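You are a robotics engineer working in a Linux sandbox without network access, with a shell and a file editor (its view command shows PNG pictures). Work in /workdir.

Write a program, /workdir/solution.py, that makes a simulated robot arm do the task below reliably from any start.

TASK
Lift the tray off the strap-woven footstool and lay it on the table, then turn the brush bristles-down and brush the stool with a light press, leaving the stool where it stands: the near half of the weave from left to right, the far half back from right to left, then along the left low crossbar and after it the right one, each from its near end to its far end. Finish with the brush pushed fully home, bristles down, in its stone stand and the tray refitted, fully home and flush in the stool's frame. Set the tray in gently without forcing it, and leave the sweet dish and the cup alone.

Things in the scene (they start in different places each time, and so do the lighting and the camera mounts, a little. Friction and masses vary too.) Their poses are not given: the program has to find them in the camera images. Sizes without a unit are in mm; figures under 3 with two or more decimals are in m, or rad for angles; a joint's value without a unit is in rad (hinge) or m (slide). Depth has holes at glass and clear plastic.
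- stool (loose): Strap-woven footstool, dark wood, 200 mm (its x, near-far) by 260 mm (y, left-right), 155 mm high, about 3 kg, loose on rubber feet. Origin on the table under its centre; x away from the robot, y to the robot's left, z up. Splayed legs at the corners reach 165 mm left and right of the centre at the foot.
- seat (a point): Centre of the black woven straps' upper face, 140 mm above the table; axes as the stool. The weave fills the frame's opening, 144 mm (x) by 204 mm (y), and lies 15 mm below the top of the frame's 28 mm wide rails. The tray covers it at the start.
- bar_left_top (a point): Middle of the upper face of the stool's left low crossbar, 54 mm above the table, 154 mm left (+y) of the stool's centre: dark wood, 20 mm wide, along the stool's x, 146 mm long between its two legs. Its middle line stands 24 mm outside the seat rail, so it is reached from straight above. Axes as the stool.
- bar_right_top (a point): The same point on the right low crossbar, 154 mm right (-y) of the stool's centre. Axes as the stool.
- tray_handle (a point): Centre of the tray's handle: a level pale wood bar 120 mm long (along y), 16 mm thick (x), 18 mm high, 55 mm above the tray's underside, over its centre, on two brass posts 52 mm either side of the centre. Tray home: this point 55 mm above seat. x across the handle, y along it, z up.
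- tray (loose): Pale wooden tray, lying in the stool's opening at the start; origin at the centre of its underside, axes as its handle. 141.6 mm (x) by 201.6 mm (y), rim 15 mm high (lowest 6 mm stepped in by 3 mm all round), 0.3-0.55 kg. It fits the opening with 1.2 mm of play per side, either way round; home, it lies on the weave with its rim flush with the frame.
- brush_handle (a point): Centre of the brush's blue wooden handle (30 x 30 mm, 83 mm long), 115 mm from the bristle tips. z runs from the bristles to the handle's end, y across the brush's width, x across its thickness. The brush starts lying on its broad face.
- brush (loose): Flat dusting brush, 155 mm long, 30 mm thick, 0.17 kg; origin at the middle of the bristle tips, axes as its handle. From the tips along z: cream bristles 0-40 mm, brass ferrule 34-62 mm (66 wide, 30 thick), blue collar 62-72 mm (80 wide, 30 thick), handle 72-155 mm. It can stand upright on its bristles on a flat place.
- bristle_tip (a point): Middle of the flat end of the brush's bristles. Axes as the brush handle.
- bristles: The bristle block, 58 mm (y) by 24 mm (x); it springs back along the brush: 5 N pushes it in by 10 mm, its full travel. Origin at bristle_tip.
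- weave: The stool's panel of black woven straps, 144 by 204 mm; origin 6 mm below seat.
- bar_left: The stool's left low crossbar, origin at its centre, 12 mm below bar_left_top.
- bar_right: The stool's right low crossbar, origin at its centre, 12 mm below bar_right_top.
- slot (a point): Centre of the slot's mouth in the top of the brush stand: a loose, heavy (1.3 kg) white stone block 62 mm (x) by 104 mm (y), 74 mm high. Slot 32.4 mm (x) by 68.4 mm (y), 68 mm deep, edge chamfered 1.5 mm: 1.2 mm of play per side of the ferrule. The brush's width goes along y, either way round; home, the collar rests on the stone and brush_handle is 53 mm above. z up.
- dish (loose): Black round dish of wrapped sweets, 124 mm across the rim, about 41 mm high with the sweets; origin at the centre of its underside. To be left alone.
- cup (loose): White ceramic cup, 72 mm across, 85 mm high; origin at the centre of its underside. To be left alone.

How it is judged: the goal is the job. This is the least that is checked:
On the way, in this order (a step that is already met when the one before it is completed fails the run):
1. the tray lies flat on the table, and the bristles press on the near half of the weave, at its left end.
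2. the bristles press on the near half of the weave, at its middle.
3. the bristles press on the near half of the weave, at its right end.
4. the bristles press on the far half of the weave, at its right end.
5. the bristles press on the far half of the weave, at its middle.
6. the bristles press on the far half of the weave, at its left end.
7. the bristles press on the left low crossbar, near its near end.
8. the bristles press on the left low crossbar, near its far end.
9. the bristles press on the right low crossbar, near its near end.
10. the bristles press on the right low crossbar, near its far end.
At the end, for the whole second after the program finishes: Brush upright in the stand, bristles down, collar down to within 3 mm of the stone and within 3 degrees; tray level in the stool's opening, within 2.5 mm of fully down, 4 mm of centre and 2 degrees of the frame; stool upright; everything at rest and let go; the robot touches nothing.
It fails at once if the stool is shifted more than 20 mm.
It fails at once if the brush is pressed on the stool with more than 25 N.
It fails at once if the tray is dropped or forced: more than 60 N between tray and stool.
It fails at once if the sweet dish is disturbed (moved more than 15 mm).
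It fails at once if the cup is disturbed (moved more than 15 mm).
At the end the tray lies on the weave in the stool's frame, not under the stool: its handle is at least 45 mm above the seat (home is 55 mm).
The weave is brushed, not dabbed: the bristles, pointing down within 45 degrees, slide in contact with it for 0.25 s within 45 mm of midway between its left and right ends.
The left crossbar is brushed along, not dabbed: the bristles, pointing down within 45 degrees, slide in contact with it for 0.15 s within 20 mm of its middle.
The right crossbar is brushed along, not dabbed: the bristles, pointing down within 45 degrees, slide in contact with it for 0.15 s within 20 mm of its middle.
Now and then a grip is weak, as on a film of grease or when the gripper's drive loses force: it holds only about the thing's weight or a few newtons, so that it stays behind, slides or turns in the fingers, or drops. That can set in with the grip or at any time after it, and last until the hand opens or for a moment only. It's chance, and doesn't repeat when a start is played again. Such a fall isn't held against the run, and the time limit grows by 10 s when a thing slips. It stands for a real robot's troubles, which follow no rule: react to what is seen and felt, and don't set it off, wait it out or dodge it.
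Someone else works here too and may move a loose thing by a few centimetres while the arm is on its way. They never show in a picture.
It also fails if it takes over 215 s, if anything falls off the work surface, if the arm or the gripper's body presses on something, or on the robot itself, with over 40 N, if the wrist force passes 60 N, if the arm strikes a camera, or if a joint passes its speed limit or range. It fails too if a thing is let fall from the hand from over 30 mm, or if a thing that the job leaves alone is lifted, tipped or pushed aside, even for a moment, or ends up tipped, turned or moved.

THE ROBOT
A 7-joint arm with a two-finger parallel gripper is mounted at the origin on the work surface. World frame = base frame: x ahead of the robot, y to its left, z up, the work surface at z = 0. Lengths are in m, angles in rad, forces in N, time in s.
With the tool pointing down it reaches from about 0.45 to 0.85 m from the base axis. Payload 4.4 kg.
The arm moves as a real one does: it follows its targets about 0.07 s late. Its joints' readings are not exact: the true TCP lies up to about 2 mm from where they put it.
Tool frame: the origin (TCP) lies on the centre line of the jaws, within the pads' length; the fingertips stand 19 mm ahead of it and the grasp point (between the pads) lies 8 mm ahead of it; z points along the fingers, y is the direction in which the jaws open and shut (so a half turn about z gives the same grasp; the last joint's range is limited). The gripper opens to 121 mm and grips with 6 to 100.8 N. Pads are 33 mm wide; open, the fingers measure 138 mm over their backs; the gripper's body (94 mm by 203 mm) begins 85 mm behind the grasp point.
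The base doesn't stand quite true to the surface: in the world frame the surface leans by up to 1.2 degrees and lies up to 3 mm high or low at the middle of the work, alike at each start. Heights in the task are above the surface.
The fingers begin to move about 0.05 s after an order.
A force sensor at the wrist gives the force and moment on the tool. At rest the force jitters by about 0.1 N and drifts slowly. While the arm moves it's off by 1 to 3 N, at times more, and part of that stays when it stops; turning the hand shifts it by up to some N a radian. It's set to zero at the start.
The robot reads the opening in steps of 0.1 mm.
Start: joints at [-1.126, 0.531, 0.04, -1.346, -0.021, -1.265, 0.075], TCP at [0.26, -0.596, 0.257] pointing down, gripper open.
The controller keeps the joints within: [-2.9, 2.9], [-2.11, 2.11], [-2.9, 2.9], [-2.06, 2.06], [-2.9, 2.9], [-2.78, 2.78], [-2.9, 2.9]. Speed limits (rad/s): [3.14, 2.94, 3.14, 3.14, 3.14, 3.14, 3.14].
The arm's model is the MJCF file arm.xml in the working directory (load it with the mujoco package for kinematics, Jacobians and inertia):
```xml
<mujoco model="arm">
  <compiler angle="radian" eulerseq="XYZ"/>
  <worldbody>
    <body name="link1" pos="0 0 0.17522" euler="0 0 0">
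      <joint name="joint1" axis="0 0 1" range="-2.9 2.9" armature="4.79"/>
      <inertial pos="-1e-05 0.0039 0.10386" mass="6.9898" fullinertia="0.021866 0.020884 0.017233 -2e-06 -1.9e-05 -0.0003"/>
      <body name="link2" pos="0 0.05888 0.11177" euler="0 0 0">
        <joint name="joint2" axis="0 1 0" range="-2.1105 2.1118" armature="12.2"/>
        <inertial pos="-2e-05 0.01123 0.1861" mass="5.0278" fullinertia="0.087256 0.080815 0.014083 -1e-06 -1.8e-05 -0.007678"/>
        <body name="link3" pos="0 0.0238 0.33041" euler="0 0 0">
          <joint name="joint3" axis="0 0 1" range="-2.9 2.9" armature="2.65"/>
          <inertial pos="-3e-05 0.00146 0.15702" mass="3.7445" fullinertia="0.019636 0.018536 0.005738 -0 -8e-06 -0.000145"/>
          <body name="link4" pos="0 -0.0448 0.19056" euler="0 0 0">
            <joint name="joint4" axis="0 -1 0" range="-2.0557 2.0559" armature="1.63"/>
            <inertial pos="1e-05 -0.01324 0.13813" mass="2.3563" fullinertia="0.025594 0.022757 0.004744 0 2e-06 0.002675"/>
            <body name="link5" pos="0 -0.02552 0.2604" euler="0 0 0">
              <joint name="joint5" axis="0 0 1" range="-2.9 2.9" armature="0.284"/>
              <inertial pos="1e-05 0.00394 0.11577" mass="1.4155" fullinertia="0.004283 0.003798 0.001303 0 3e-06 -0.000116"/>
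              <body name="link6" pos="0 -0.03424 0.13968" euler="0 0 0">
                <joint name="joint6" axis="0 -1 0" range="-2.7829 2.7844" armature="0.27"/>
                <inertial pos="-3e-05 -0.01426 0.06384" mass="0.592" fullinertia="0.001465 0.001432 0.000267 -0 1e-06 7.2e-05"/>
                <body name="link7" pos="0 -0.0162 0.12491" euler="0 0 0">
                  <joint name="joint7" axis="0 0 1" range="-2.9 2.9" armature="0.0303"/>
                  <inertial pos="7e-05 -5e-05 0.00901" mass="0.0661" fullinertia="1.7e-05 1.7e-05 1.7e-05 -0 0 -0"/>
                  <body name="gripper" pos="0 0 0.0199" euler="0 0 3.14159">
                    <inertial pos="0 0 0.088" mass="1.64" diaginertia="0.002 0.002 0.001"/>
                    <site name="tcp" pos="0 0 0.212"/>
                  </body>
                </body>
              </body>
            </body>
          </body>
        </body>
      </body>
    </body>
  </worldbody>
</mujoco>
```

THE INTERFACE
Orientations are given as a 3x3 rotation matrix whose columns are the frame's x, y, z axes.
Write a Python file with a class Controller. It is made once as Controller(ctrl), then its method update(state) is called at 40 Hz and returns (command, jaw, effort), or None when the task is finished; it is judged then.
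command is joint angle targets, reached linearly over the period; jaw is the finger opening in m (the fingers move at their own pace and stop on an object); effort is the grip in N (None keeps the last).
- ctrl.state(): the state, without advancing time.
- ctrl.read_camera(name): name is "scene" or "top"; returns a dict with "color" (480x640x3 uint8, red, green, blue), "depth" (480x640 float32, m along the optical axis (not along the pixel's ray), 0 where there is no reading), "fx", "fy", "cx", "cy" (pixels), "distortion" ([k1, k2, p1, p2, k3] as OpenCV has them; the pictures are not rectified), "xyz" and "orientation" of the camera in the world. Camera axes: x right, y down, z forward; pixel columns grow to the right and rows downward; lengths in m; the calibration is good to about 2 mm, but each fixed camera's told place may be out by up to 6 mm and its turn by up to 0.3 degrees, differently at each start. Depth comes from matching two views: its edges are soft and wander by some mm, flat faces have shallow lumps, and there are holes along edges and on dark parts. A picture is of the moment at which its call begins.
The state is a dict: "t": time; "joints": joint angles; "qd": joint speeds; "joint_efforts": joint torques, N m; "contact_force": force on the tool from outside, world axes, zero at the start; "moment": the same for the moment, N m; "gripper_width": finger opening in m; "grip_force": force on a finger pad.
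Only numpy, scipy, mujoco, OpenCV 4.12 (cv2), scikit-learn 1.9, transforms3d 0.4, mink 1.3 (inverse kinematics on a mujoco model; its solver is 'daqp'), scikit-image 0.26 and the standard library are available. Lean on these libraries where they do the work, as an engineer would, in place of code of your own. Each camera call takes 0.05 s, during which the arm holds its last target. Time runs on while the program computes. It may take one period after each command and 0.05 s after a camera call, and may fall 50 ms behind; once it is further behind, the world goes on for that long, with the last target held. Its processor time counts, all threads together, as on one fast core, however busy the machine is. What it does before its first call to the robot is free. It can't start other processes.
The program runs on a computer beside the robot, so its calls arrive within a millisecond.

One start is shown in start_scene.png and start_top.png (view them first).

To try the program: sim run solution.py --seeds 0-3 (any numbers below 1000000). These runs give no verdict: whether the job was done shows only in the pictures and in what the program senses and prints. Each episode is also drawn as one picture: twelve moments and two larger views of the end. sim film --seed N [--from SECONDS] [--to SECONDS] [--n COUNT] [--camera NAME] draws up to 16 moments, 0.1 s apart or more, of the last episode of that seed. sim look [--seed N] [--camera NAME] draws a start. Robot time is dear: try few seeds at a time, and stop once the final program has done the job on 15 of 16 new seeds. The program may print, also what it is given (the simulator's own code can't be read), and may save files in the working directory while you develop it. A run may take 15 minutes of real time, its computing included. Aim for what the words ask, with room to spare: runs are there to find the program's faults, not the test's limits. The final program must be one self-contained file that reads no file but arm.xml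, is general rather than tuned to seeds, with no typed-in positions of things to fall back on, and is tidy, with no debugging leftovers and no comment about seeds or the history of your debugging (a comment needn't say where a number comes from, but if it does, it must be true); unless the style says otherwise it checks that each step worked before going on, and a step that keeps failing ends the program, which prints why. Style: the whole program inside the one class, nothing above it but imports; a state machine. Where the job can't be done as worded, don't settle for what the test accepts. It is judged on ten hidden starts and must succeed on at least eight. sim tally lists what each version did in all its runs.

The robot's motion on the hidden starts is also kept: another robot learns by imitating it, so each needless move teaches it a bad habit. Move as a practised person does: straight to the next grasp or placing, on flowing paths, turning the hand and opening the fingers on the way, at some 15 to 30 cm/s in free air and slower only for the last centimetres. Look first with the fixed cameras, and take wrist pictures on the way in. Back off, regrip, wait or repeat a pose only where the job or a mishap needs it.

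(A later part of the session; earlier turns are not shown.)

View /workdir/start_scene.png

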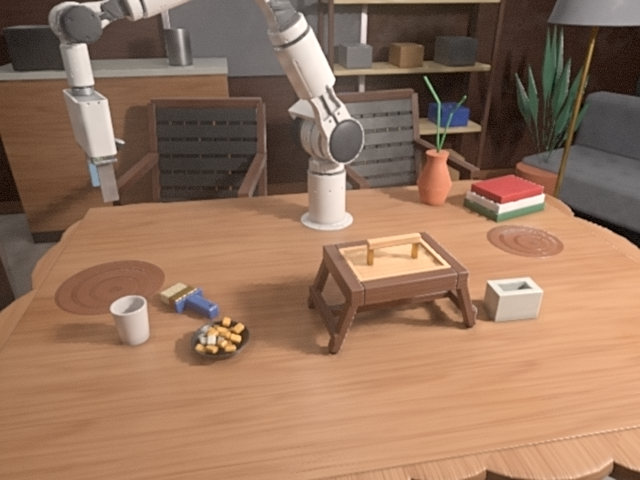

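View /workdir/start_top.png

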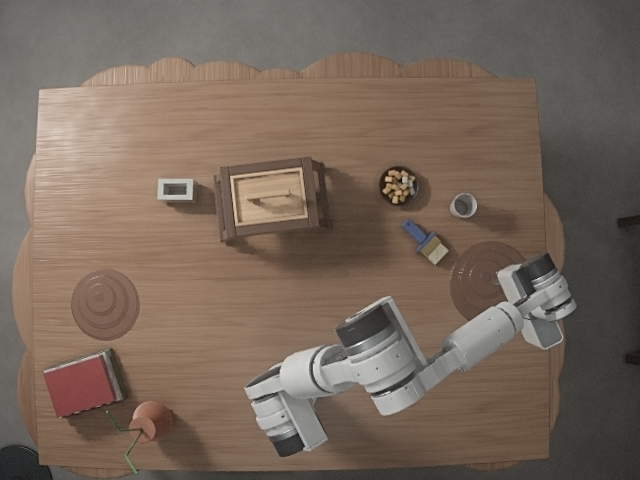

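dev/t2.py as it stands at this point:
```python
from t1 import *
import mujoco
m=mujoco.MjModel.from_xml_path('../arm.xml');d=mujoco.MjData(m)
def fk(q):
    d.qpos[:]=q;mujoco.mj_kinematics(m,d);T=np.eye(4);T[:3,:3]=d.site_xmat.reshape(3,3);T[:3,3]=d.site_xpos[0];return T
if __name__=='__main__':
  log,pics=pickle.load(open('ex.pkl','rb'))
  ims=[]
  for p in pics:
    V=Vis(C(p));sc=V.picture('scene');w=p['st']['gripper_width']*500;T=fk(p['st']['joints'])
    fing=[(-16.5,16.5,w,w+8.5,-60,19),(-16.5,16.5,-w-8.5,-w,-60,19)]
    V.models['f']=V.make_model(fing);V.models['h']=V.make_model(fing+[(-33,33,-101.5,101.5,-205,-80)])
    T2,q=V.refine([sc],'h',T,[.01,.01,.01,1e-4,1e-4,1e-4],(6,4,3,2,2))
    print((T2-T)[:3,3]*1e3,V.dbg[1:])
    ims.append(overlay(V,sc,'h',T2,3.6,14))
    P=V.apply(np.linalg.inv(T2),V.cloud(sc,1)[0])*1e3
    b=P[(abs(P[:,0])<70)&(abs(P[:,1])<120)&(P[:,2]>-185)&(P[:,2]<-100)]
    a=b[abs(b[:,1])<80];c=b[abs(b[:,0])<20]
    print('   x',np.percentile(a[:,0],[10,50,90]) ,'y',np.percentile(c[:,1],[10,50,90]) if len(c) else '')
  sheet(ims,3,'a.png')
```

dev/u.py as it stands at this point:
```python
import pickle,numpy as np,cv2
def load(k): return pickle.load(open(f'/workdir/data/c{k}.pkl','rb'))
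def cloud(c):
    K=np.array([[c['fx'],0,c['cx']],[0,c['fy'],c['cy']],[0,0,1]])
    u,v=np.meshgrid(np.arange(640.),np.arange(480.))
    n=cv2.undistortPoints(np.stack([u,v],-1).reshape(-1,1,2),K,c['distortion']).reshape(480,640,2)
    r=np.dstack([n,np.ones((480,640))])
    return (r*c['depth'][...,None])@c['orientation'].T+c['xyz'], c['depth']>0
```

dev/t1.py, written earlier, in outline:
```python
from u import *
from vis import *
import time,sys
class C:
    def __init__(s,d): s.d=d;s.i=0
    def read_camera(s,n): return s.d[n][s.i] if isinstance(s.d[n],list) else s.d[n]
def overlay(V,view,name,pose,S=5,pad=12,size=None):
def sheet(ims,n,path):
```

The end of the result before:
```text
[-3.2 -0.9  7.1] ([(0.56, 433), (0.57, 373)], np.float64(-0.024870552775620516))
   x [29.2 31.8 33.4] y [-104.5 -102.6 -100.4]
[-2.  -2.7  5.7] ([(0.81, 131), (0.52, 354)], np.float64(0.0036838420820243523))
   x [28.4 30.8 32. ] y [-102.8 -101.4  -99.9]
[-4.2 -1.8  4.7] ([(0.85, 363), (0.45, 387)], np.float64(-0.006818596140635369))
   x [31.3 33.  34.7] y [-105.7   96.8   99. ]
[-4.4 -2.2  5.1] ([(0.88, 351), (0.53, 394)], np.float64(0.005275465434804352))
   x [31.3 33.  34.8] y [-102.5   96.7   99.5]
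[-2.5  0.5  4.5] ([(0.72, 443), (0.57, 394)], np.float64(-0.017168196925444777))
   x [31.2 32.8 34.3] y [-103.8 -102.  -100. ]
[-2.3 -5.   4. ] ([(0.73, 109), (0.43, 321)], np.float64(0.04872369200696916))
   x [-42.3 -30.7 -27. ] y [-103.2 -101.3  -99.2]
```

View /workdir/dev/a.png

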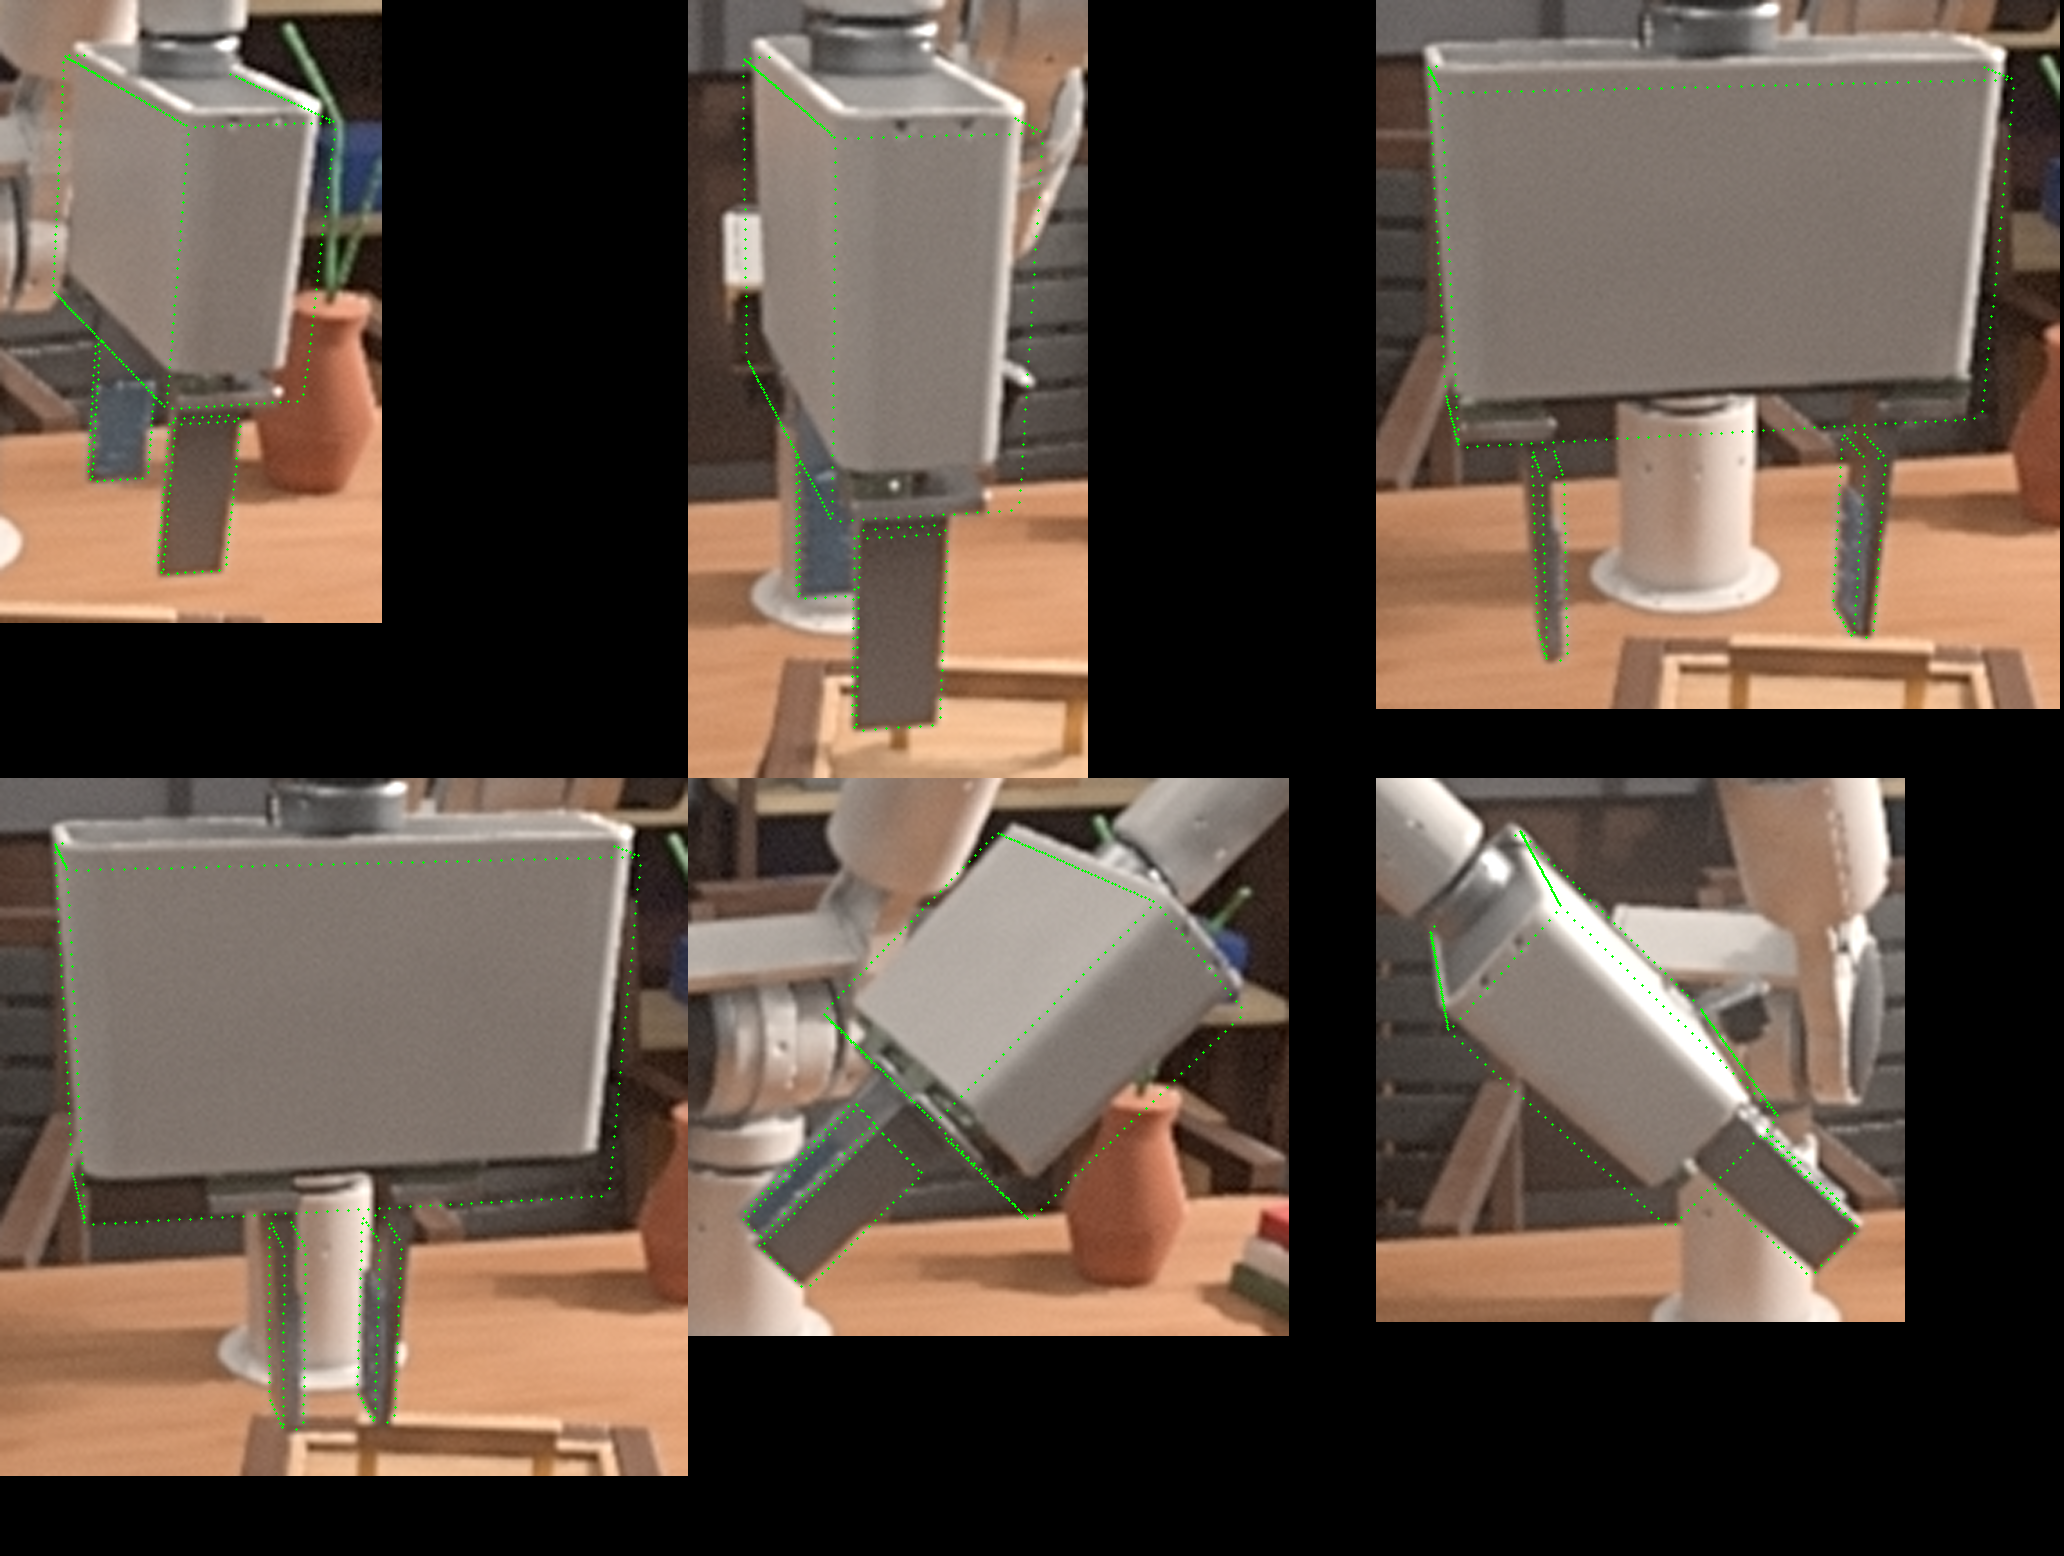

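```bash
cd /workdir/dev; cat > t3.py <<'E'
from t2 import *
from scipy.optimize import minimize
from scipy.ndimage import map_coordinates
log,pics=pickle.load(open('ex.pkl','rb'))
D=[]
for p in pics:
    V=Vis(C(p));sc=V.picture('scene');w=p['st']['gripper_width']*500;T=fk(p['st']['joints'])
    G=np.sqrt(sum(cv2.Sobel(sc.colour,cv2.CV_32F,a,1-a)**2 for a in(0,1)).sum(2))
    P=V.cloud(sc,1)[0];L=V.apply(np.linalg.inv(T),P)*1e3
    D.append((V,sc,w,T,G,P[(abs(L[:,0])<45)&(abs(L[:,1])<115)&(L[:,2]>-195)&(L[:,2]<-110)]))
def cost(x,show=False):
    dl=x[:3]/1e3;hx,hy,z0,z1,th,pad=x[3:];c=0;ims=[]
    for V,sc,w,T,G,P in D:
        T=T.copy();T[:3,3]+=dl;u=np.linspace(0,1,30)[:,None]
        cam=V.apply(np.linalg.inv(T),sc.pose[:3,3]);sx,sy=np.sign(cam[:2])
        segs=[]
        for z in(z0,z1): segs+=[((sx*hx,-85,z),(sx*hx,85,z)),((-20,sy*hy,z),(20,sy*hy,z))]
        o=sy*(w+th);i=-sy*(w+pad)
        segs+=[((s*16.5,o,-60),(s*16.5,o,15)) for s in(-1,1)]+[((-14,o,19),(14,o,19))]
        if abs(cam[1])>abs(cam[0]): segs+=[((sx*16.5,sy*(w+pad),-30),(sx*16.5,sy*(w+pad),15))][:0]
        E=np.vstack([np.array(a)*(1-u)+np.array(b)*u for a,b in segs])/1e3
        px=V.project(sc,V.apply(np.linalg.inv(sc.pose)@T,E))[0]
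        c-=np.sqrt(map_coordinates(G,px.T[::-1],order=1)).mean()
        L=V.apply(np.linalg.inv(T),P)*1e3
        a=L[(abs(L[:,1])<80)&(L[:,0]*sx>15)];b=L[(abs(L[:,0])<16)&(L[:,1]*sy>85)]
        if abs(cam[0])>.15: c+=.1*(np.median(a[:,0])*sx-hx)**2
        if abs(cam[1])>.3: c+=.1*(np.median(b[:,1])*sy-hy)**2
        if show:
            print(cam, np.median(a[:,0])*sx,np.median(b[:,1])*sy)
            x0,y0=np.maximum(px.min(0).astype(int)-14,0);x1,y1=px.max(0).astype(int)+14;S=3.6
            im=cv2.resize(sc.colour[y0:y1,x0:x1,::-1].astype('u1'),None,fx=S,fy=S,interpolation=cv2.INTER_CUBIC)
            for p in px: cv2.circle(im,tuple(np.rint((p-[x0,y0]+.5)*S-.5).astype(int)),1,(0,255,0),-1)
            ims.append(im)
    if show: sheet(ims,3,'a.png')
    return c
rng=np.random.default_rng(0);R=[]
for i in range(8):
    x0=np.array([-3,-2,5,30,100,-211,-96,8.5,0])+rng.normal(size=9)*1.2
    r=minimize(cost,x0,method='Nelder-Mead',options=dict(initial_simplex=x0+np.vstack([np.zeros(9),np.eye(9)*1.5]),maxfev=900,xatol=.05,fatol=.01));R.append((r.fun,r.x));print(round(r.fun,1),r.x)
cost(min(R,key=lambda r:r[0])[1],True)
E
OMP_NUM_THREADS=1 python t3.py 2>/dev/null
```

View /workdir/dev/a.png

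```text
-104.5 [  -1.4   -3.6    6.4   28.9  101.9 -210.3  -95.4    8.6   -0.1]
-104.5 [  -1.8   -3.4    5.9   29.1  102.  -210.8  -95.9    8.2   -1.7]
-104.5 [  -1.7   -3.5    6.    29.   101.9 -210.7  -95.8    8.4    0. ]
-104.5 [  -1.7   -3.5    5.9   29.1  102.  -210.8  -95.9    8.1   -2.6]
-104.5 [  -1.6   -3.5    6.1   29.   101.9 -210.6  -95.7    8.5    1.5]
-104.5 [  -1.7   -3.5    6.    29.   102.  -210.7  -95.7    8.4    4.5]
-104.5 [  -1.9   -3.4    5.8   29.1  102.1 -210.9  -95.9    8.2    4.4]
-104.5 [  -1.7   -3.5    5.9   29.1  102.  -210.8  -95.9    8.2    3.1]
[ 0.3 -0.8 -0.3] 29.23122725600662 101.16070258297304
[ 0.1 -0.7 -0.3] 30.03342675028292 101.17942926869038
[ 0.6  0.1 -0.3] 30.50177229153528 96.55598453011021
[ 0.6  0.1 -0.3] 30.356193586218104 96.28077586976062
[ 0.3 -0.8 -0.1] 29.060462998564795 101.32228642335662
[-0.1 -0.8 -0.3] 28.141007371239425 100.88301633394914
```

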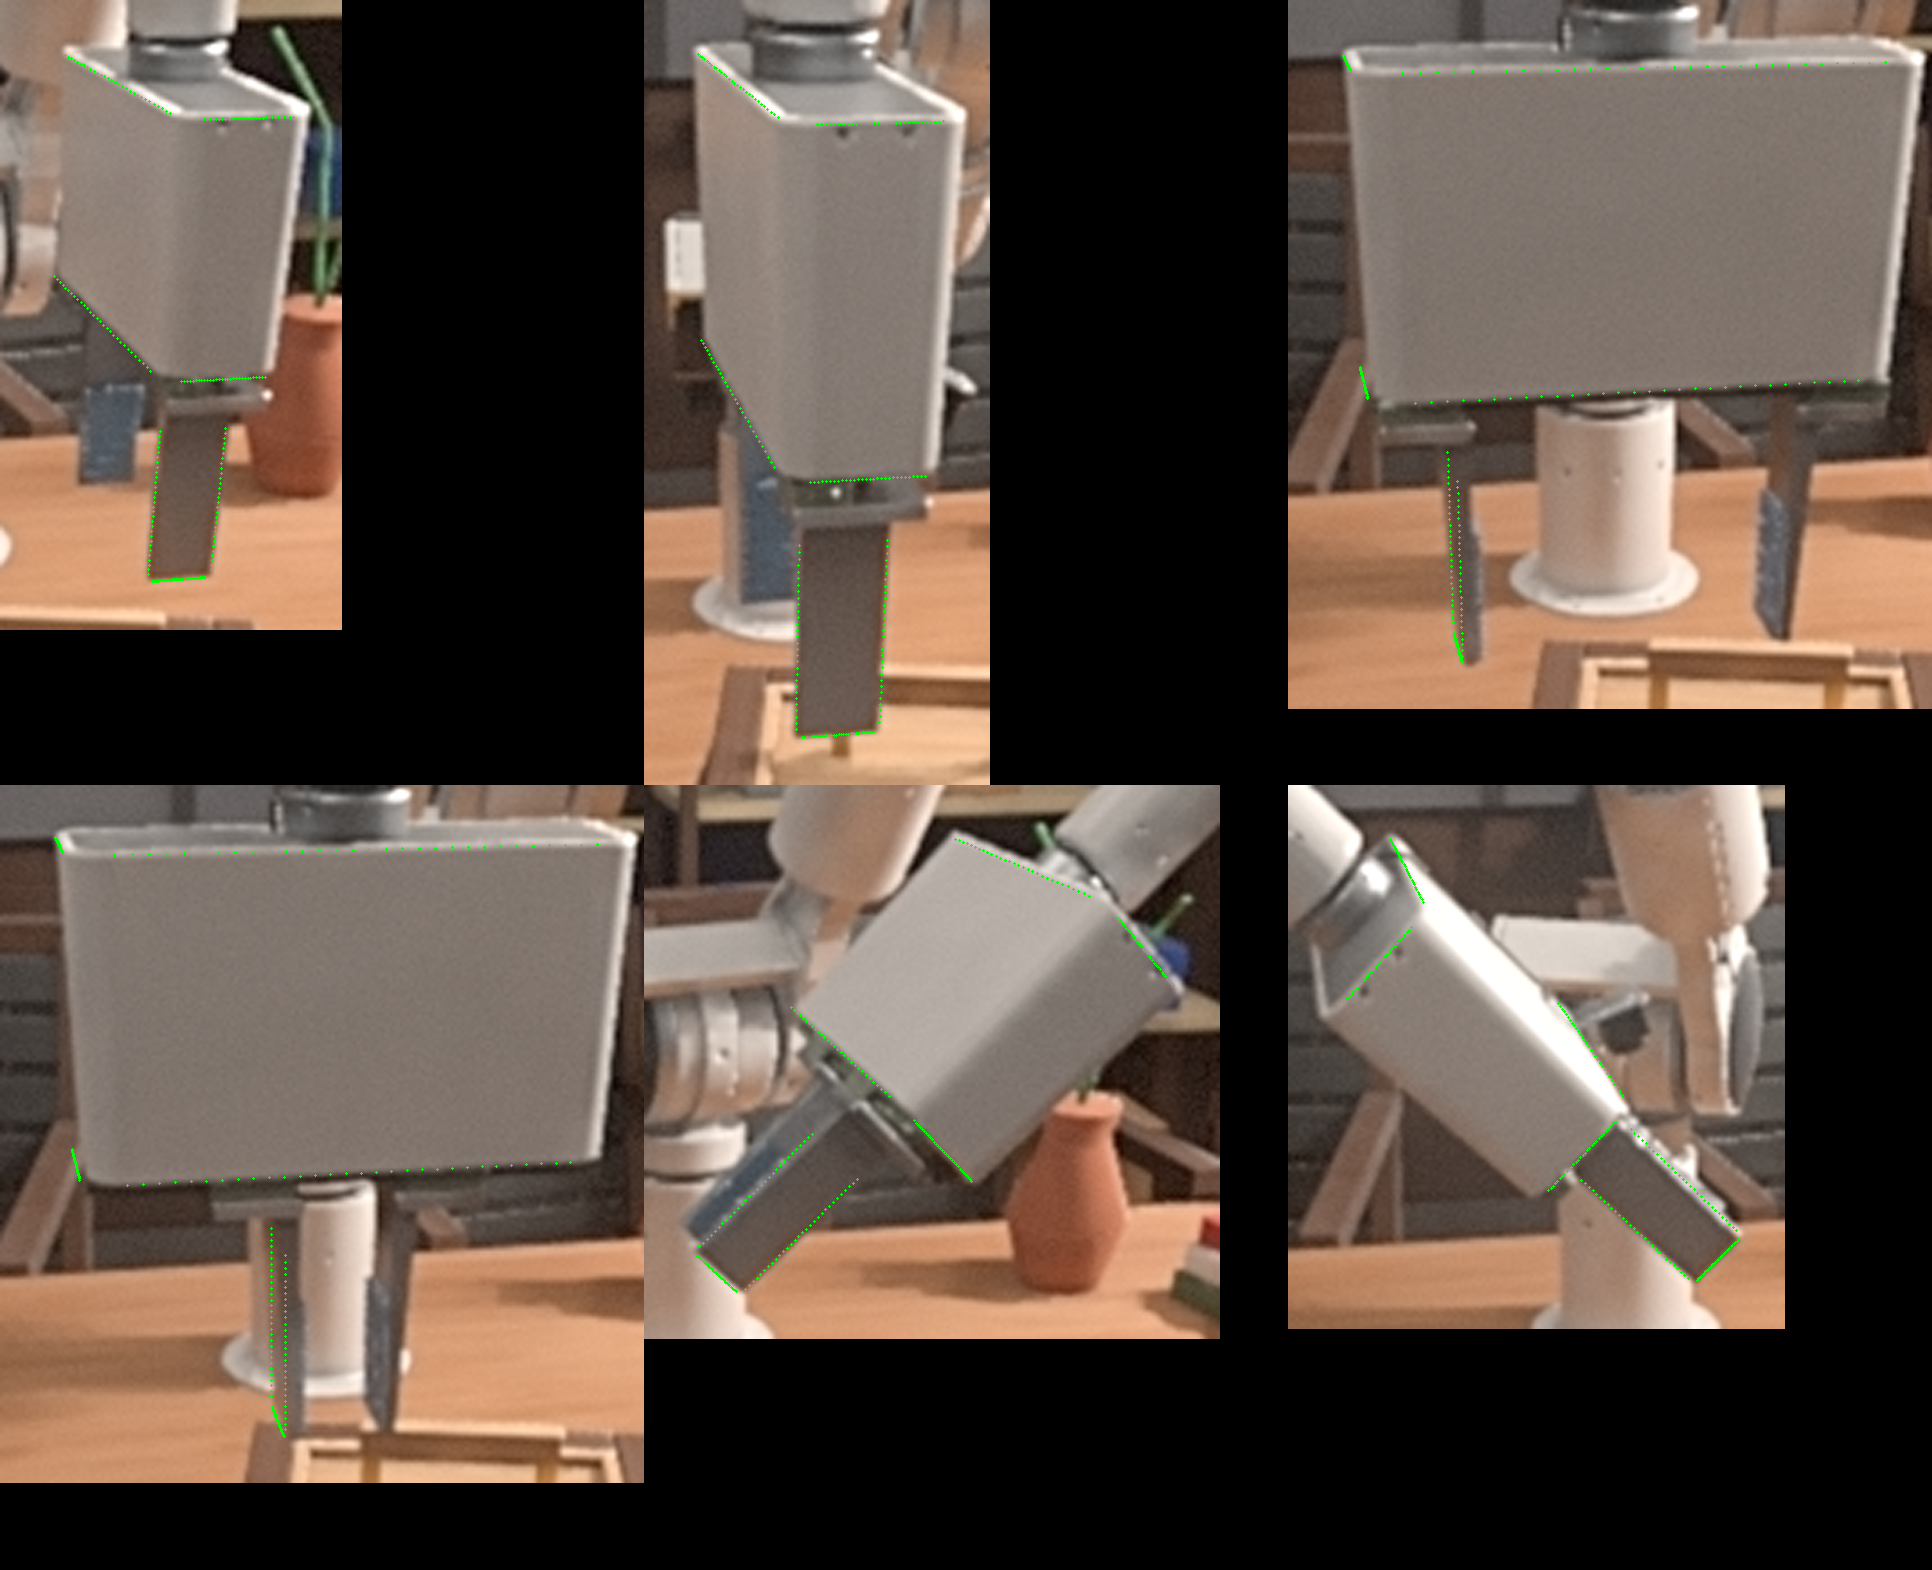

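```bash
cd /workdir; cat > solution.py <<'E'
import itertools
from collections import Counter, deque
from types import SimpleNamespace

import cv2
import mink
import mujoco
import numpy as np
from scipy.spatial.transform import Rotation
from sklearn.cluster import DBSCAN


class Controller:
    """Takes the tray off the stool, brushes the stool, stows the brush and refits the tray.

    A state machine. Each state is a generator that yields once per control period and
    returns the next state's name; a failed check raises Mishap, which leads to `recover`.

    Poses are 4x4 matrices in the table frame: the scene camera's view of the world, levelled
    so that the table is z = 0. Things are found by fitting box models to depth and to colour
    edges. The hand is fitted in the same pictures, which cancels the camera's own error.
    """

    class Mishap(Exception):
        """A step did not go as it should."""

    PERIOD = 0.025
    TRIES = 4                    # mishaps of one state that end the program
    FAST, SPIN = 0.27, 1.3       # in free air: m/s, rad/s
    CREEP = 0.05                 # m/s, while looking on the way in
    BUMP = 16.0                  # N of wrist force that counts as a collision
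    GRIP = 70.0                  # N
    OPEN = 0.07                  # finger opening around a handle
    GRASP_POINT = 0.008          # ahead of the TCP
    SEAT, RAIL, BAR, STONE = 0.140, 0.155, 0.054, 0.074    # heights above the table
    COLLAR = 0.062               # from the bristle tips to the collar
    PRESS = 0.006                # bristle compression when brushing (3 N)
    SAG = 0.0033                 # bristle compression under the brush's own weight
    CELL, CORNER, CELLS = 0.005, (-0.2, -1.0), (280, 400)    # grid of the height map

    # Strokes in the stool's frame: height of the surface, speed, path of the bristle tips.
    STROKES = (
        (SEAT, 0.13, ((-0.036, 0.084), (-0.036, -0.084), (0.036, -0.084), (0.036, 0.084))),
        (BAR, 0.08, ((-0.039, 0.155), (0.039, 0.155))),
        (BAR, 0.08, ((-0.039, -0.155), (0.039, -0.155))),
    )
    # Where a thing is gripped: point on its handle, the handle's thickness, the thing's axes
    # that the jaws may close along, and the angles the hand may lean by about the jaws.
    HANDLES = {
        "tray": SimpleNamespace(point=(0, 0, 0.049), width=0.016, axes=(0,), leans=range(-30, 31, 10)),
        "brush": SimpleNamespace(point=(0, 0, 0.119), width=0.030, axes=(1, 0), leans=range(-90, 91, 10)),
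    }
    # Shapes are boxes in mm: x from, x to, y from, y to, z from, z to. The hand's first two
    # boxes are its fingers, shut; the brush's first two are its blue parts.
    FINGERS = [(-16.5, 16.5, 0.3, 8.5, -72, 19), (-16.5, 16.5, -8.5, -0.3, -72, 19)]
    SHAPES = {
        "hand": FINGERS + [(-29, 29, -101.5, 101.5, -211, -96)],
        "stool": [(-100, 100, 102, 130, 119, 155), (-100, 100, -130, -102, 119, 155),
                  (72, 100, -102, 102, 119, 155), (-100, -72, -102, 102, 119, 155)],
        "tray": [(-70.8, 70.8, 92.8, 100.8, 6, 15), (-70.8, 70.8, -100.8, -92.8, 6, 15),
                 (62.8, 70.8, -92.8, 92.8, 6, 15), (-70.8, -62.8, -92.8, 92.8, 6, 15),
                 (-67.8, 67.8, -97.8, 97.8, 0, 6), (-8, 8, -60, 60, 46, 64),
                 (-4, 4, 48, 56, 6, 46), (-4, 4, -56, -48, 6, 46)],
        "stand": [(-31, 31, 35, 52, 0, 74), (-31, 31, -52, -35, 0, 74),
                  (17, 31, -35, 35, 0, 74), (-31, -17, -35, 35, 0, 74)],
        "brush": [(-15, 15, -15, 15, 72, 155), (-15, 15, -40, 40, 62, 72),
                  (-15, 15, -33, 33, 34, 61.5), (-12, 12, -29, 29, 0, 33.5)],
    }
    # Further boxes that are kept clear of but not fitted to pictures.
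    BULK = {
        "hand": [(-65, 47, -104, 104, -212, -76), (-55, 55, -55, 55, -400, -213)],
        "stool": [(-71, 71, -101, 101, 128, 140), (-72, 72, 144, 164, 30, 54), (-72, 72, -164, -144, 30, 54)]
        + [(x, x + 27, y, y + 34, 0, 118) for x in (-100, 73) for y in (-165, 131)],
    }
    # How far a fit may stray from its guess, along and about the thing's own axes.
    FREE = (0.02, 0.02, 0.02, 0.3, 0.3, 0.3)

    def __init__(self, ctrl):
        self.ctrl = ctrl
        self.arm = mujoco.MjModel.from_xml_path("arm.xml")
        self.command = mink.Configuration(self.arm)
        self.scratch = mink.Configuration(self.arm)
        self.tcp_task = mink.FrameTask("tcp", "site", position_cost=1.0, orientation_cost=0.4)
        self.elbow_task = mink.PostureTask(self.arm, cost=[0, 0, 0.02, 0, 0, 0, 0], gain=0.02)
        self.elbow_task.set_target(np.zeros(7))
        self.limits = [mink.ConfigurationLimit(self.arm),
                       mink.VelocityLimit(self.arm, {f"joint{n}": 2.2 for n in range(1, 8)})]

        self.models = {name: self.make_model(boxes) for name, boxes in self.SHAPES.items()}
        self.bulks = {name: self.make_model(boxes + self.BULK.get(name, []))
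                      for name, boxes in self.SHAPES.items()}
        self.bulks["hand"] = self.make_model(self.FINGERS + self.BULK["hand"], step=0.02)
        hand = self.models["hand"]
        sharp = (hand.edge_box < 2) | (hand.tangents[:, 2] == 0)    # the body's corners are round
        hand.edges, hand.tangents, hand.edge_box = hand.edges[sharp], hand.tangents[sharp], hand.edge_box[sharp]
        self.shut_hand = hand

        self.rectifiers = {}
        self.levellers = {"scene": np.eye(4), "top": np.eye(4)}    # told world -> table frame
        self.base = np.eye(4)        # table frame -> the arm's frame
        self.pose = {}               # latest pose of each thing
        self.clutter = np.zeros(self.CELLS, np.float32)
        self.tray_spot = self.brush_spot = self.tray_origin = self.rest_pose = None

        self.goal = None             # where the TCP ends up, in the arm's frame
        self.legs = []               # moves under way, which overlap to round the corners
        self.stalled = 0
        self.jaw, self.effort = 0.121, self.GRIP
        self.held = self.grip = None    # the thing in the hand, and its pose in the tool frame
        self.slipped = False
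        self.wary = True
        self.wrenches = deque(maxlen=8)
        self.sensed = None

        self.strokes_done = 0
        self.mishaps = Counter()
        self.state, self.routine = "survey", self.survey()

    # ------------------------------------------------------------------ state machine

    def update(self, state):
        self.sensed = state
        self.wrenches.append(np.r_[state["contact_force"], state["moment"]])
        if self.goal is None:
            self.command.update(np.array(state["joints"]))
            self.goal = self.tcp(state["joints"])
        while True:
            try:
                self.watch()
                next(self.routine)
                return self.next_joints(), self.jaw, self.effort
            except StopIteration as finished:
                following = finished.value
            except self.Mishap as mishap:
                following = self.handle(mishap)
            if following is None:
                return None
            self.state, self.routine = following, getattr(self, following)()

    def watch(self):
        """Checks made in every period, whatever the state."""
        if self.held and self.sensed["gripper_width"] < self.HANDLES[self.held].width - 0.005:
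            lost = self.held
            self.pose[lost] = self.hand() @ self.grip
            self.held = None
            raise self.Mishap(f"the {lost} slipped out of the fingers")
        if self.wary and np.linalg.norm(self.wrench(2)[:3]) > self.BUMP:
            raise self.Mishap("bumped into something")
        if self.stalled > 40:
            raise self.Mishap("the arm cannot follow the path")

    def handle(self, mishap):
        self.halt()
        self.wary = False
        self.mishaps[self.state] += 1
        print(f"{self.sensed['t']:.1f} s, {self.state}: {mishap}")
        if self.mishaps[self.state] >= self.TRIES:
            print(f"Giving up: {self.state} failed {self.TRIES} times, last because {mishap}.")
            return None
        return "recover" if self.rest_pose is not None else "survey"

    def next_job(self):
        """The state that the progress so far and the things' places call for."""
        brushed = self.strokes_done == len(self.STROKES)
        if self.held == "tray":
            return "fit_tray" if brushed else "lay_tray"
        if self.held == "brush":
            if self.slipped or not self.gripped_from_end(self.grip):
                return "stand_brush"
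            return "stow_brush" if brushed else "sweep"
        if not brushed:
            return "take_brush" if self.tray_on_table() else "take_tray"
        if not self.is_home("brush"):
            return "take_brush"
        return "finish" if self.is_home("tray") else "take_tray"

    # ------------------------------------------------------------------ states

    def survey(self):
        """Finds the table and everything on it with both cameras."""
        scene, top = views = [self.picture("scene"), self.picture("top")]
        tables = [self.fit_table(view) for view in views]
        for view, table in zip(views, tables):
            self.move_camera(view, np.linalg.inv(table))
        self.pose["stool"] = self.search(scene, "stool", self.clumps(top, 0.13, 0.17))
        self.pose["tray"] = self.home("tray")
        yield from self.follow(scene, "stool")
        seen_from_top = self.refine([top], "stool", self.pose["stool"], self.resting(self.pose["stool"]))[0]
        self.move_camera(top, self.frame((self.pose["stool"] - seen_from_top)[:3, 3]))
        self.base = self.between(*(np.linalg.inv(mend) for mend in self.levellers.values()), 0.5)
        self.pose["stand"] = self.search(scene, "stand", self.clumps(top, 0.058, 0.082))
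        yield from self.follow(scene, "stand")
        yield from self.find(views, "brush")
        self.map_clutter(views)
        self.brush_spot = self.apply(self.pose["brush"], self.HANDLES["brush"].point) * (1, 1, 0)
        self.rest_pose = self.aim()
        return self.next_job()

    def take_tray(self):
        stool = self.pose["stool"]
        from_home = self.is_home("tray")
        yield from self.pick("tray")
        if from_home and self.tray_origin is None:
            self.tray_origin = SimpleNamespace(pose=self.goal @ self.grip, stool=self.pose["stool"])
        if self.strokes_done == len(self.STROKES) and not self.is_home("brush"):
            self.slipped = True
        yield from self.go(self.raised(self.aim(), 0.048), 0.12, lead=0.25)
        return self.next_job()

    def lay_tray(self):
        spot = yield from self.hand_pose_for(self.free_spot())
        yield from self.travel(self.raised(spot, 0.04), lead=0.3)
        view = yield from self.look_on_the_way(self.raised(spot, 0.02))
        yield from self.check_grip(view)
        spot = self.closest_twin(self.tray_spot) @ np.linalg.inv(self.grip)
        yield from self.go(self.raised(spot, 0.005), self.CREEP, lead=0.15)
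        if not (yield from self.lower(self.raised(spot, -0.006), 3.0)):
            raise self.Mishap("the tray did not meet the table")
        yield from self.release()
        self.pose["tray"] = self.settled("tray", self.pose["tray"])
        yield from self.withdraw(0.045)
        return "take_brush"

    def take_brush(self):
        yield from self.pick("brush")
        return self.next_job()

    def stand_brush(self):
        """Stands the brush on its bristles and takes it anew by the end of its handle.

        A hand that leans far enough to pick up the lying brush cannot reach the stone stand.
        """
        self.start(self.raised(self.aim(), 0.012), 0.1)
        upright = yield from self.plan_standing(self.command.q, self.aim(), self.grip)
        if upright is None:
            raise self.Mishap("there is no place within reach to stand the brush")
        for _ in range(3):
            place = upright @ np.linalg.inv(self.grip)
            yield from self.travel(self.raised(place, 0.028), lead=0.25, margin=0.015)
            view = yield from self.look_on_the_way(self.raised(place, 0.012))
            yield from self.check_grip(view)
            if self.tilt(self.aim() @ self.grip) < 0.07:
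                break
        yield from self.go(self.raised(upright, -self.SAG) @ np.linalg.inv(self.grip), 0.04, ramp=0.25)
        across_width = abs(self.grip[1, 1]) > 0.7
        yield from self.release(0.055 if across_width else 0.1)

        grasps = [self.pose["brush"] @ self.grasp("brush", 1, side, 0) for side in (1, -1)]
        grasp = min(grasps, key=lambda pose: self.gap(pose, self.aim())[1])
        yield from self.go(grasp, 0.1, ramp=0.4, lead=0.15)
        view = yield from self.look()
        seen, quality = self.refine([view], "brush", self.pose["brush"], self.FREE)
        if quality < 0.55 or self.gap(seen, self.pose["brush"])[0] > 0.008:
            raise self.Mishap("the brush did not stay standing")
        yield from self.close_on("brush", np.linalg.inv(grasp) @ self.pose["brush"])
        yield from self.go(self.raised(self.aim(), 0.02), 0.12, lead=0.25)
        return self.next_job()

    def sweep(self):
        """Makes the next stroke: the two halves of the weave, or one crossbar."""
        height, speed, path = self.STROKES[self.strokes_done]

        def tips_at(point, z):
            brush = self.pose["stool"] @ self.frame((*point, z), (0, 0, np.pi / 2))
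            return self.closest_twin(brush) @ np.linalg.inv(self.grip)

        over = self.pose["stool"] @ self.frame((*path[0], self.RAIL + 0.03), (0, 0, np.pi / 2))
        yield from self.approach(over, 0.02, "stool")
        if self.slipped:
            raise self.Mishap("the brush has moved in the fingers")
        yield from self.go(tips_at(path[0], max(height + 0.006, self.RAIL - 0.01)), 0.08, lead=0.25)
        yield from self.go(tips_at(path[0], height + 0.006), 0.16, lead=0.12)
        yield from self.go(tips_at(path[0], height - self.PRESS), 0.04, ramp=0.2, lead=0.05)
        for point in path[1:]:
            yield from self.drag(tips_at(point, height - self.PRESS), speed)
        self.strokes_done += 1
        yield from self.go(tips_at(path[-1], self.RAIL + 0.02), 0.2, ramp=0.35, lead=0.2)
        return self.next_job()

    def stow_brush(self):
        over = self.raised(self.pose["stand"], self.STONE + 0.035)
        yield from self.approach(over, 0.02, "stand", trust_grip=True)
        if self.slipped:
            raise self.Mishap("the brush has moved in the fingers")
        home = self.closest_twin(self.home("brush")) @ np.linalg.inv(self.grip)
        yield from self.insert(home, entry=self.COLLAR, shoulder=0.028, force=5.0)
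        yield from self.release()
        yield from self.withdraw(0.055)
        return "take_tray" if not self.is_home("tray") else "finish"

    def fit_tray(self):
        yield from self.approach(self.raised(self.home("tray"), 0.05), 0.02, "stool")
        home, origin = self.home("tray"), self.tray_origin
        if origin is not None and self.gap(origin.stool, self.pose["stool"])[0] < 0.003:
            home = np.linalg.inv(self.base) @ origin.pose    # back exactly where it was felt to be
        home = self.closest_twin(home) @ np.linalg.inv(self.grip)
        yield from self.insert(home, entry=0.015, shoulder=0.009, force=4.0)
        yield from self.release()
        return "finish"

    def finish(self):
        """Lifts the hand away and looks whether everything is home."""
        yield from self.go(self.raised(self.aim(), 0.09), 0.2, ramp=0.4)
        view = yield from self.look()
        for name, holder in (("tray", "stool"), ("brush", "stand")):
            yield from self.follow(view, holder)
            yield from self.confirm_home(view, name)
        print(f"Done after {self.sensed['t']:.1f} s.")
        return None

    def recover(self):
        """Backs away from a mishap, finds out where things are and carries on from there."""
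        force = self.wrench(2)[:3]
        if np.linalg.norm(force) > self.BUMP / 2:
            back = self.hand()
            back[:3, 3] += 0.004 * force / np.linalg.norm(force)
            yield from self.go(back, 0.1, ramp=0.1)
        if not self.held:
            yield from self.open_to(self.OPEN)
        rise = 0.04 if self.held else 0.08
        if self.held == "brush":
            rise = max(0.01, self.headroom(self.RAIL + 0.02))
        self.wary = np.linalg.norm(self.wrench(2)[:3]) < self.BUMP
        yield from self.go(self.raised(self.aim(), rise), 0.15, ramp=0.4)
        self.wary = True
        if self.held:
            yield from self.check_grip((yield from self.look()))
            return self.next_job()
        if self.mishaps["recover"]:    # the arm may be hiding something
            yield from self.travel(self.rest_pose)
        views = [(yield from self.look()), self.picture("top")]
        for name in ("stool", "stand"):
            yield from self.follow(views[0], name)
        for name in ("tray", "brush"):
            yield from self.find(views, name)
        return self.next_job()

    # ------------------------------------------------------------------ handling

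    def pick(self, name):
        """Goes for a thing's handle, looks again on the way in, and grips it."""
        self.jaw = self.OPEN
        for _ in range(3):
            grasp = yield from self.plan_grasp(name)
            expected = self.pose[name]
            yield from self.travel(expected @ grasp @ self.frame((0, 0, -0.075)), lead=0.3)
            view = yield from self.look_on_the_way(expected @ grasp @ self.frame((0, 0, -0.05)))
            yield from self.follow_loose(view, name)
            distance, angle = self.gap(expected, self.pose[name])
            if distance < 0.012 and angle < 0.12:
                break
        else:
            raise self.Mishap(f"the {name} does not stay where it is seen")
        target = self.pose[name] @ grasp
        yield from self.go(target @ self.frame((0, 0, -0.015)), 0.1, lead=0.25)
        yield from self.go(target, 0.06, ramp=0.25, lead=0.1)
        yield from self.close_on(name, np.linalg.inv(grasp))

    def close_on(self, name, grip):
        """Closes lightly, giving way to the finger that touches first, and then grips."""
        width = self.HANDLES[name].width
        self.jaw, self.effort = 0.0, 12.0
        unloaded, steady, last = None, 0, np.inf
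        for _ in range(80):
            opening = self.sensed["gripper_width"]
            if unloaded is None or opening > width + 0.012:
                unloaded = self.wrench(3)
            axis = self.goal[:3, 1]
            self.give_way(axis * (axis @ (self.wrench(2) - unloaded)[:3]))
            steady = steady + 1 if abs(opening - last) < 0.0003 and self.sensed["grip_force"] > 4 else 0
            last = opening
            if opening < width + 0.003:
                self.effort = self.GRIP
            if steady >= 4 and self.effort == self.GRIP or opening < width - 0.005:
                break
            yield
        self.effort = self.GRIP
        if abs(self.sensed["gripper_width"] - width) > 0.004:
            raise self.Mishap(f"the fingers did not close on the {name}'s handle")
        self.held, self.grip, self.slipped = name, grip, False

    def release(self, opening=OPEN):
        self.pose[self.held] = self.aim() @ self.grip
        self.held = None
        yield from self.open_to(opening)

    def open_to(self, opening):
        self.jaw = opening
        for _ in range(40):
            if self.sensed["gripper_width"] > opening - 0.02:
                return
            yield
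        raise self.Mishap("the fingers do not open")

    def withdraw(self, distance):
        yield from self.go(self.aim() @ self.frame((0, 0, -distance)), 0.15, lead=0.3)

    def approach(self, over, drop, name, trust_grip=False):
        """Carries the held thing to a pose above `name`, looking at both on the way in."""
        offset = np.linalg.inv(self.pose[name]) @ over
        for _ in range(3):
            expected = self.pose[name]
            hover = yield from self.hand_pose_for(expected @ offset)
            yield from self.travel(hover, lead=0.25)
            view = yield from self.look_on_the_way(self.raised(hover, -drop))
            yield from self.check_grip(view, trust_grip)
            yield from self.follow(view, name)
            distance, angle = self.gap(expected, self.pose[name])
            if distance < 0.006 and angle < 0.06:
                return
        raise self.Mishap(f"the {name} does not stay where it is seen")

    def drag(self, target, speed):
        """Slides the bristles to a pose; their drag on the wrist shows that they touch."""
        self.start(target, speed)
        while len(self.legs[-1]) * self.PERIOD > 0.1:
            yield

    def insert(self, home, entry, shoulder, force):
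        """Lowers the held thing into its seat.

        Its narrow end goes in `entry` above home and its close-fitting part `shoulder` above.
        """
        yield from self.go(self.raised(home, entry + 0.004), self.CREEP, lead=0.2)
        if entry - shoulder > 0.01:
            yield from self.lower(self.raised(home, shoulder + 0.004), force, 0.04, through=True)
        for _ in range(3):
            landed = yield from self.lower(self.raised(home, -0.005), force)
            short = self.hand()[2, 3] - home[2, 3]
            if landed and short < 0.0035:
                return
            if not landed or short > (entry + shoulder) / 2:
                break
            yield from self.go(self.raised(self.aim(), 0.002), 0.02, ramp=0.1)
            yield from self.centre_by_touch()
            home = self.raised(self.aim(), home[2, 3] - self.aim()[2, 3])
        raise self.Mishap(f"the {self.held} does not go home")

    def lower(self, floor, force, speed=0.015, through=False):
        """Descends, giving way sideways, until pushed up by `force`; tells whether it was."""
        unloaded = self.wrench(8)
        self.start(floor, speed, ramp=0.15)
        while self.legs and not (through and len(self.legs[-1]) <= 6):
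            load = (self.wrench(2) - unloaded)[:3]
            if load[2] > force:
                self.halt()
                return True
            self.give_way(load * (1, 1, 0))
            yield
        return False

    def centre_by_touch(self):
        """Feels for the opening's walls along both axes and moves to the middle."""
        for axis in (0, 1):
            middle, walls = self.aim(), []
            for side in (1, -1):
                yield from self.pause(0.2)
                unloaded, direction = self.wrench(4), side * self.goal[:3, axis]
                self.start(middle @ self.frame(side * 0.011 * np.eye(3)[axis]), 0.012, ramp=0.1)
                while self.legs and (self.wrench(2) - unloaded)[:3] @ direction > -2.5:
                    yield
                self.halt()
                walls.append(self.hand())
                yield from self.go(self.between(middle, walls[-1], 0.3), 0.03, ramp=0.1)
            yield from self.go(self.between(*walls, 0.5), 0.03, ramp=0.1)

    def give_way(self, load):
        size = np.linalg.norm(load)
        if size > 1.5:
            self.goal[:3, 3] += load / size * min(0.0005 * (size - 1.5), 0.01) * self.PERIOD

    def wrench(self, periods):
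        return np.mean(list(self.wrenches)[-periods:], axis=0)

    # ------------------------------------------------------------------ places

    def home(self, name):
        if name == "tray":
            return self.raised(self.pose["stool"], self.SEAT)
        return self.raised(self.pose["stand"], self.STONE - self.COLLAR)

    def is_home(self, name):
        if name == self.held or name not in self.pose:
            return False
        offset = np.linalg.inv(self.home(name)) @ self.pose[name]
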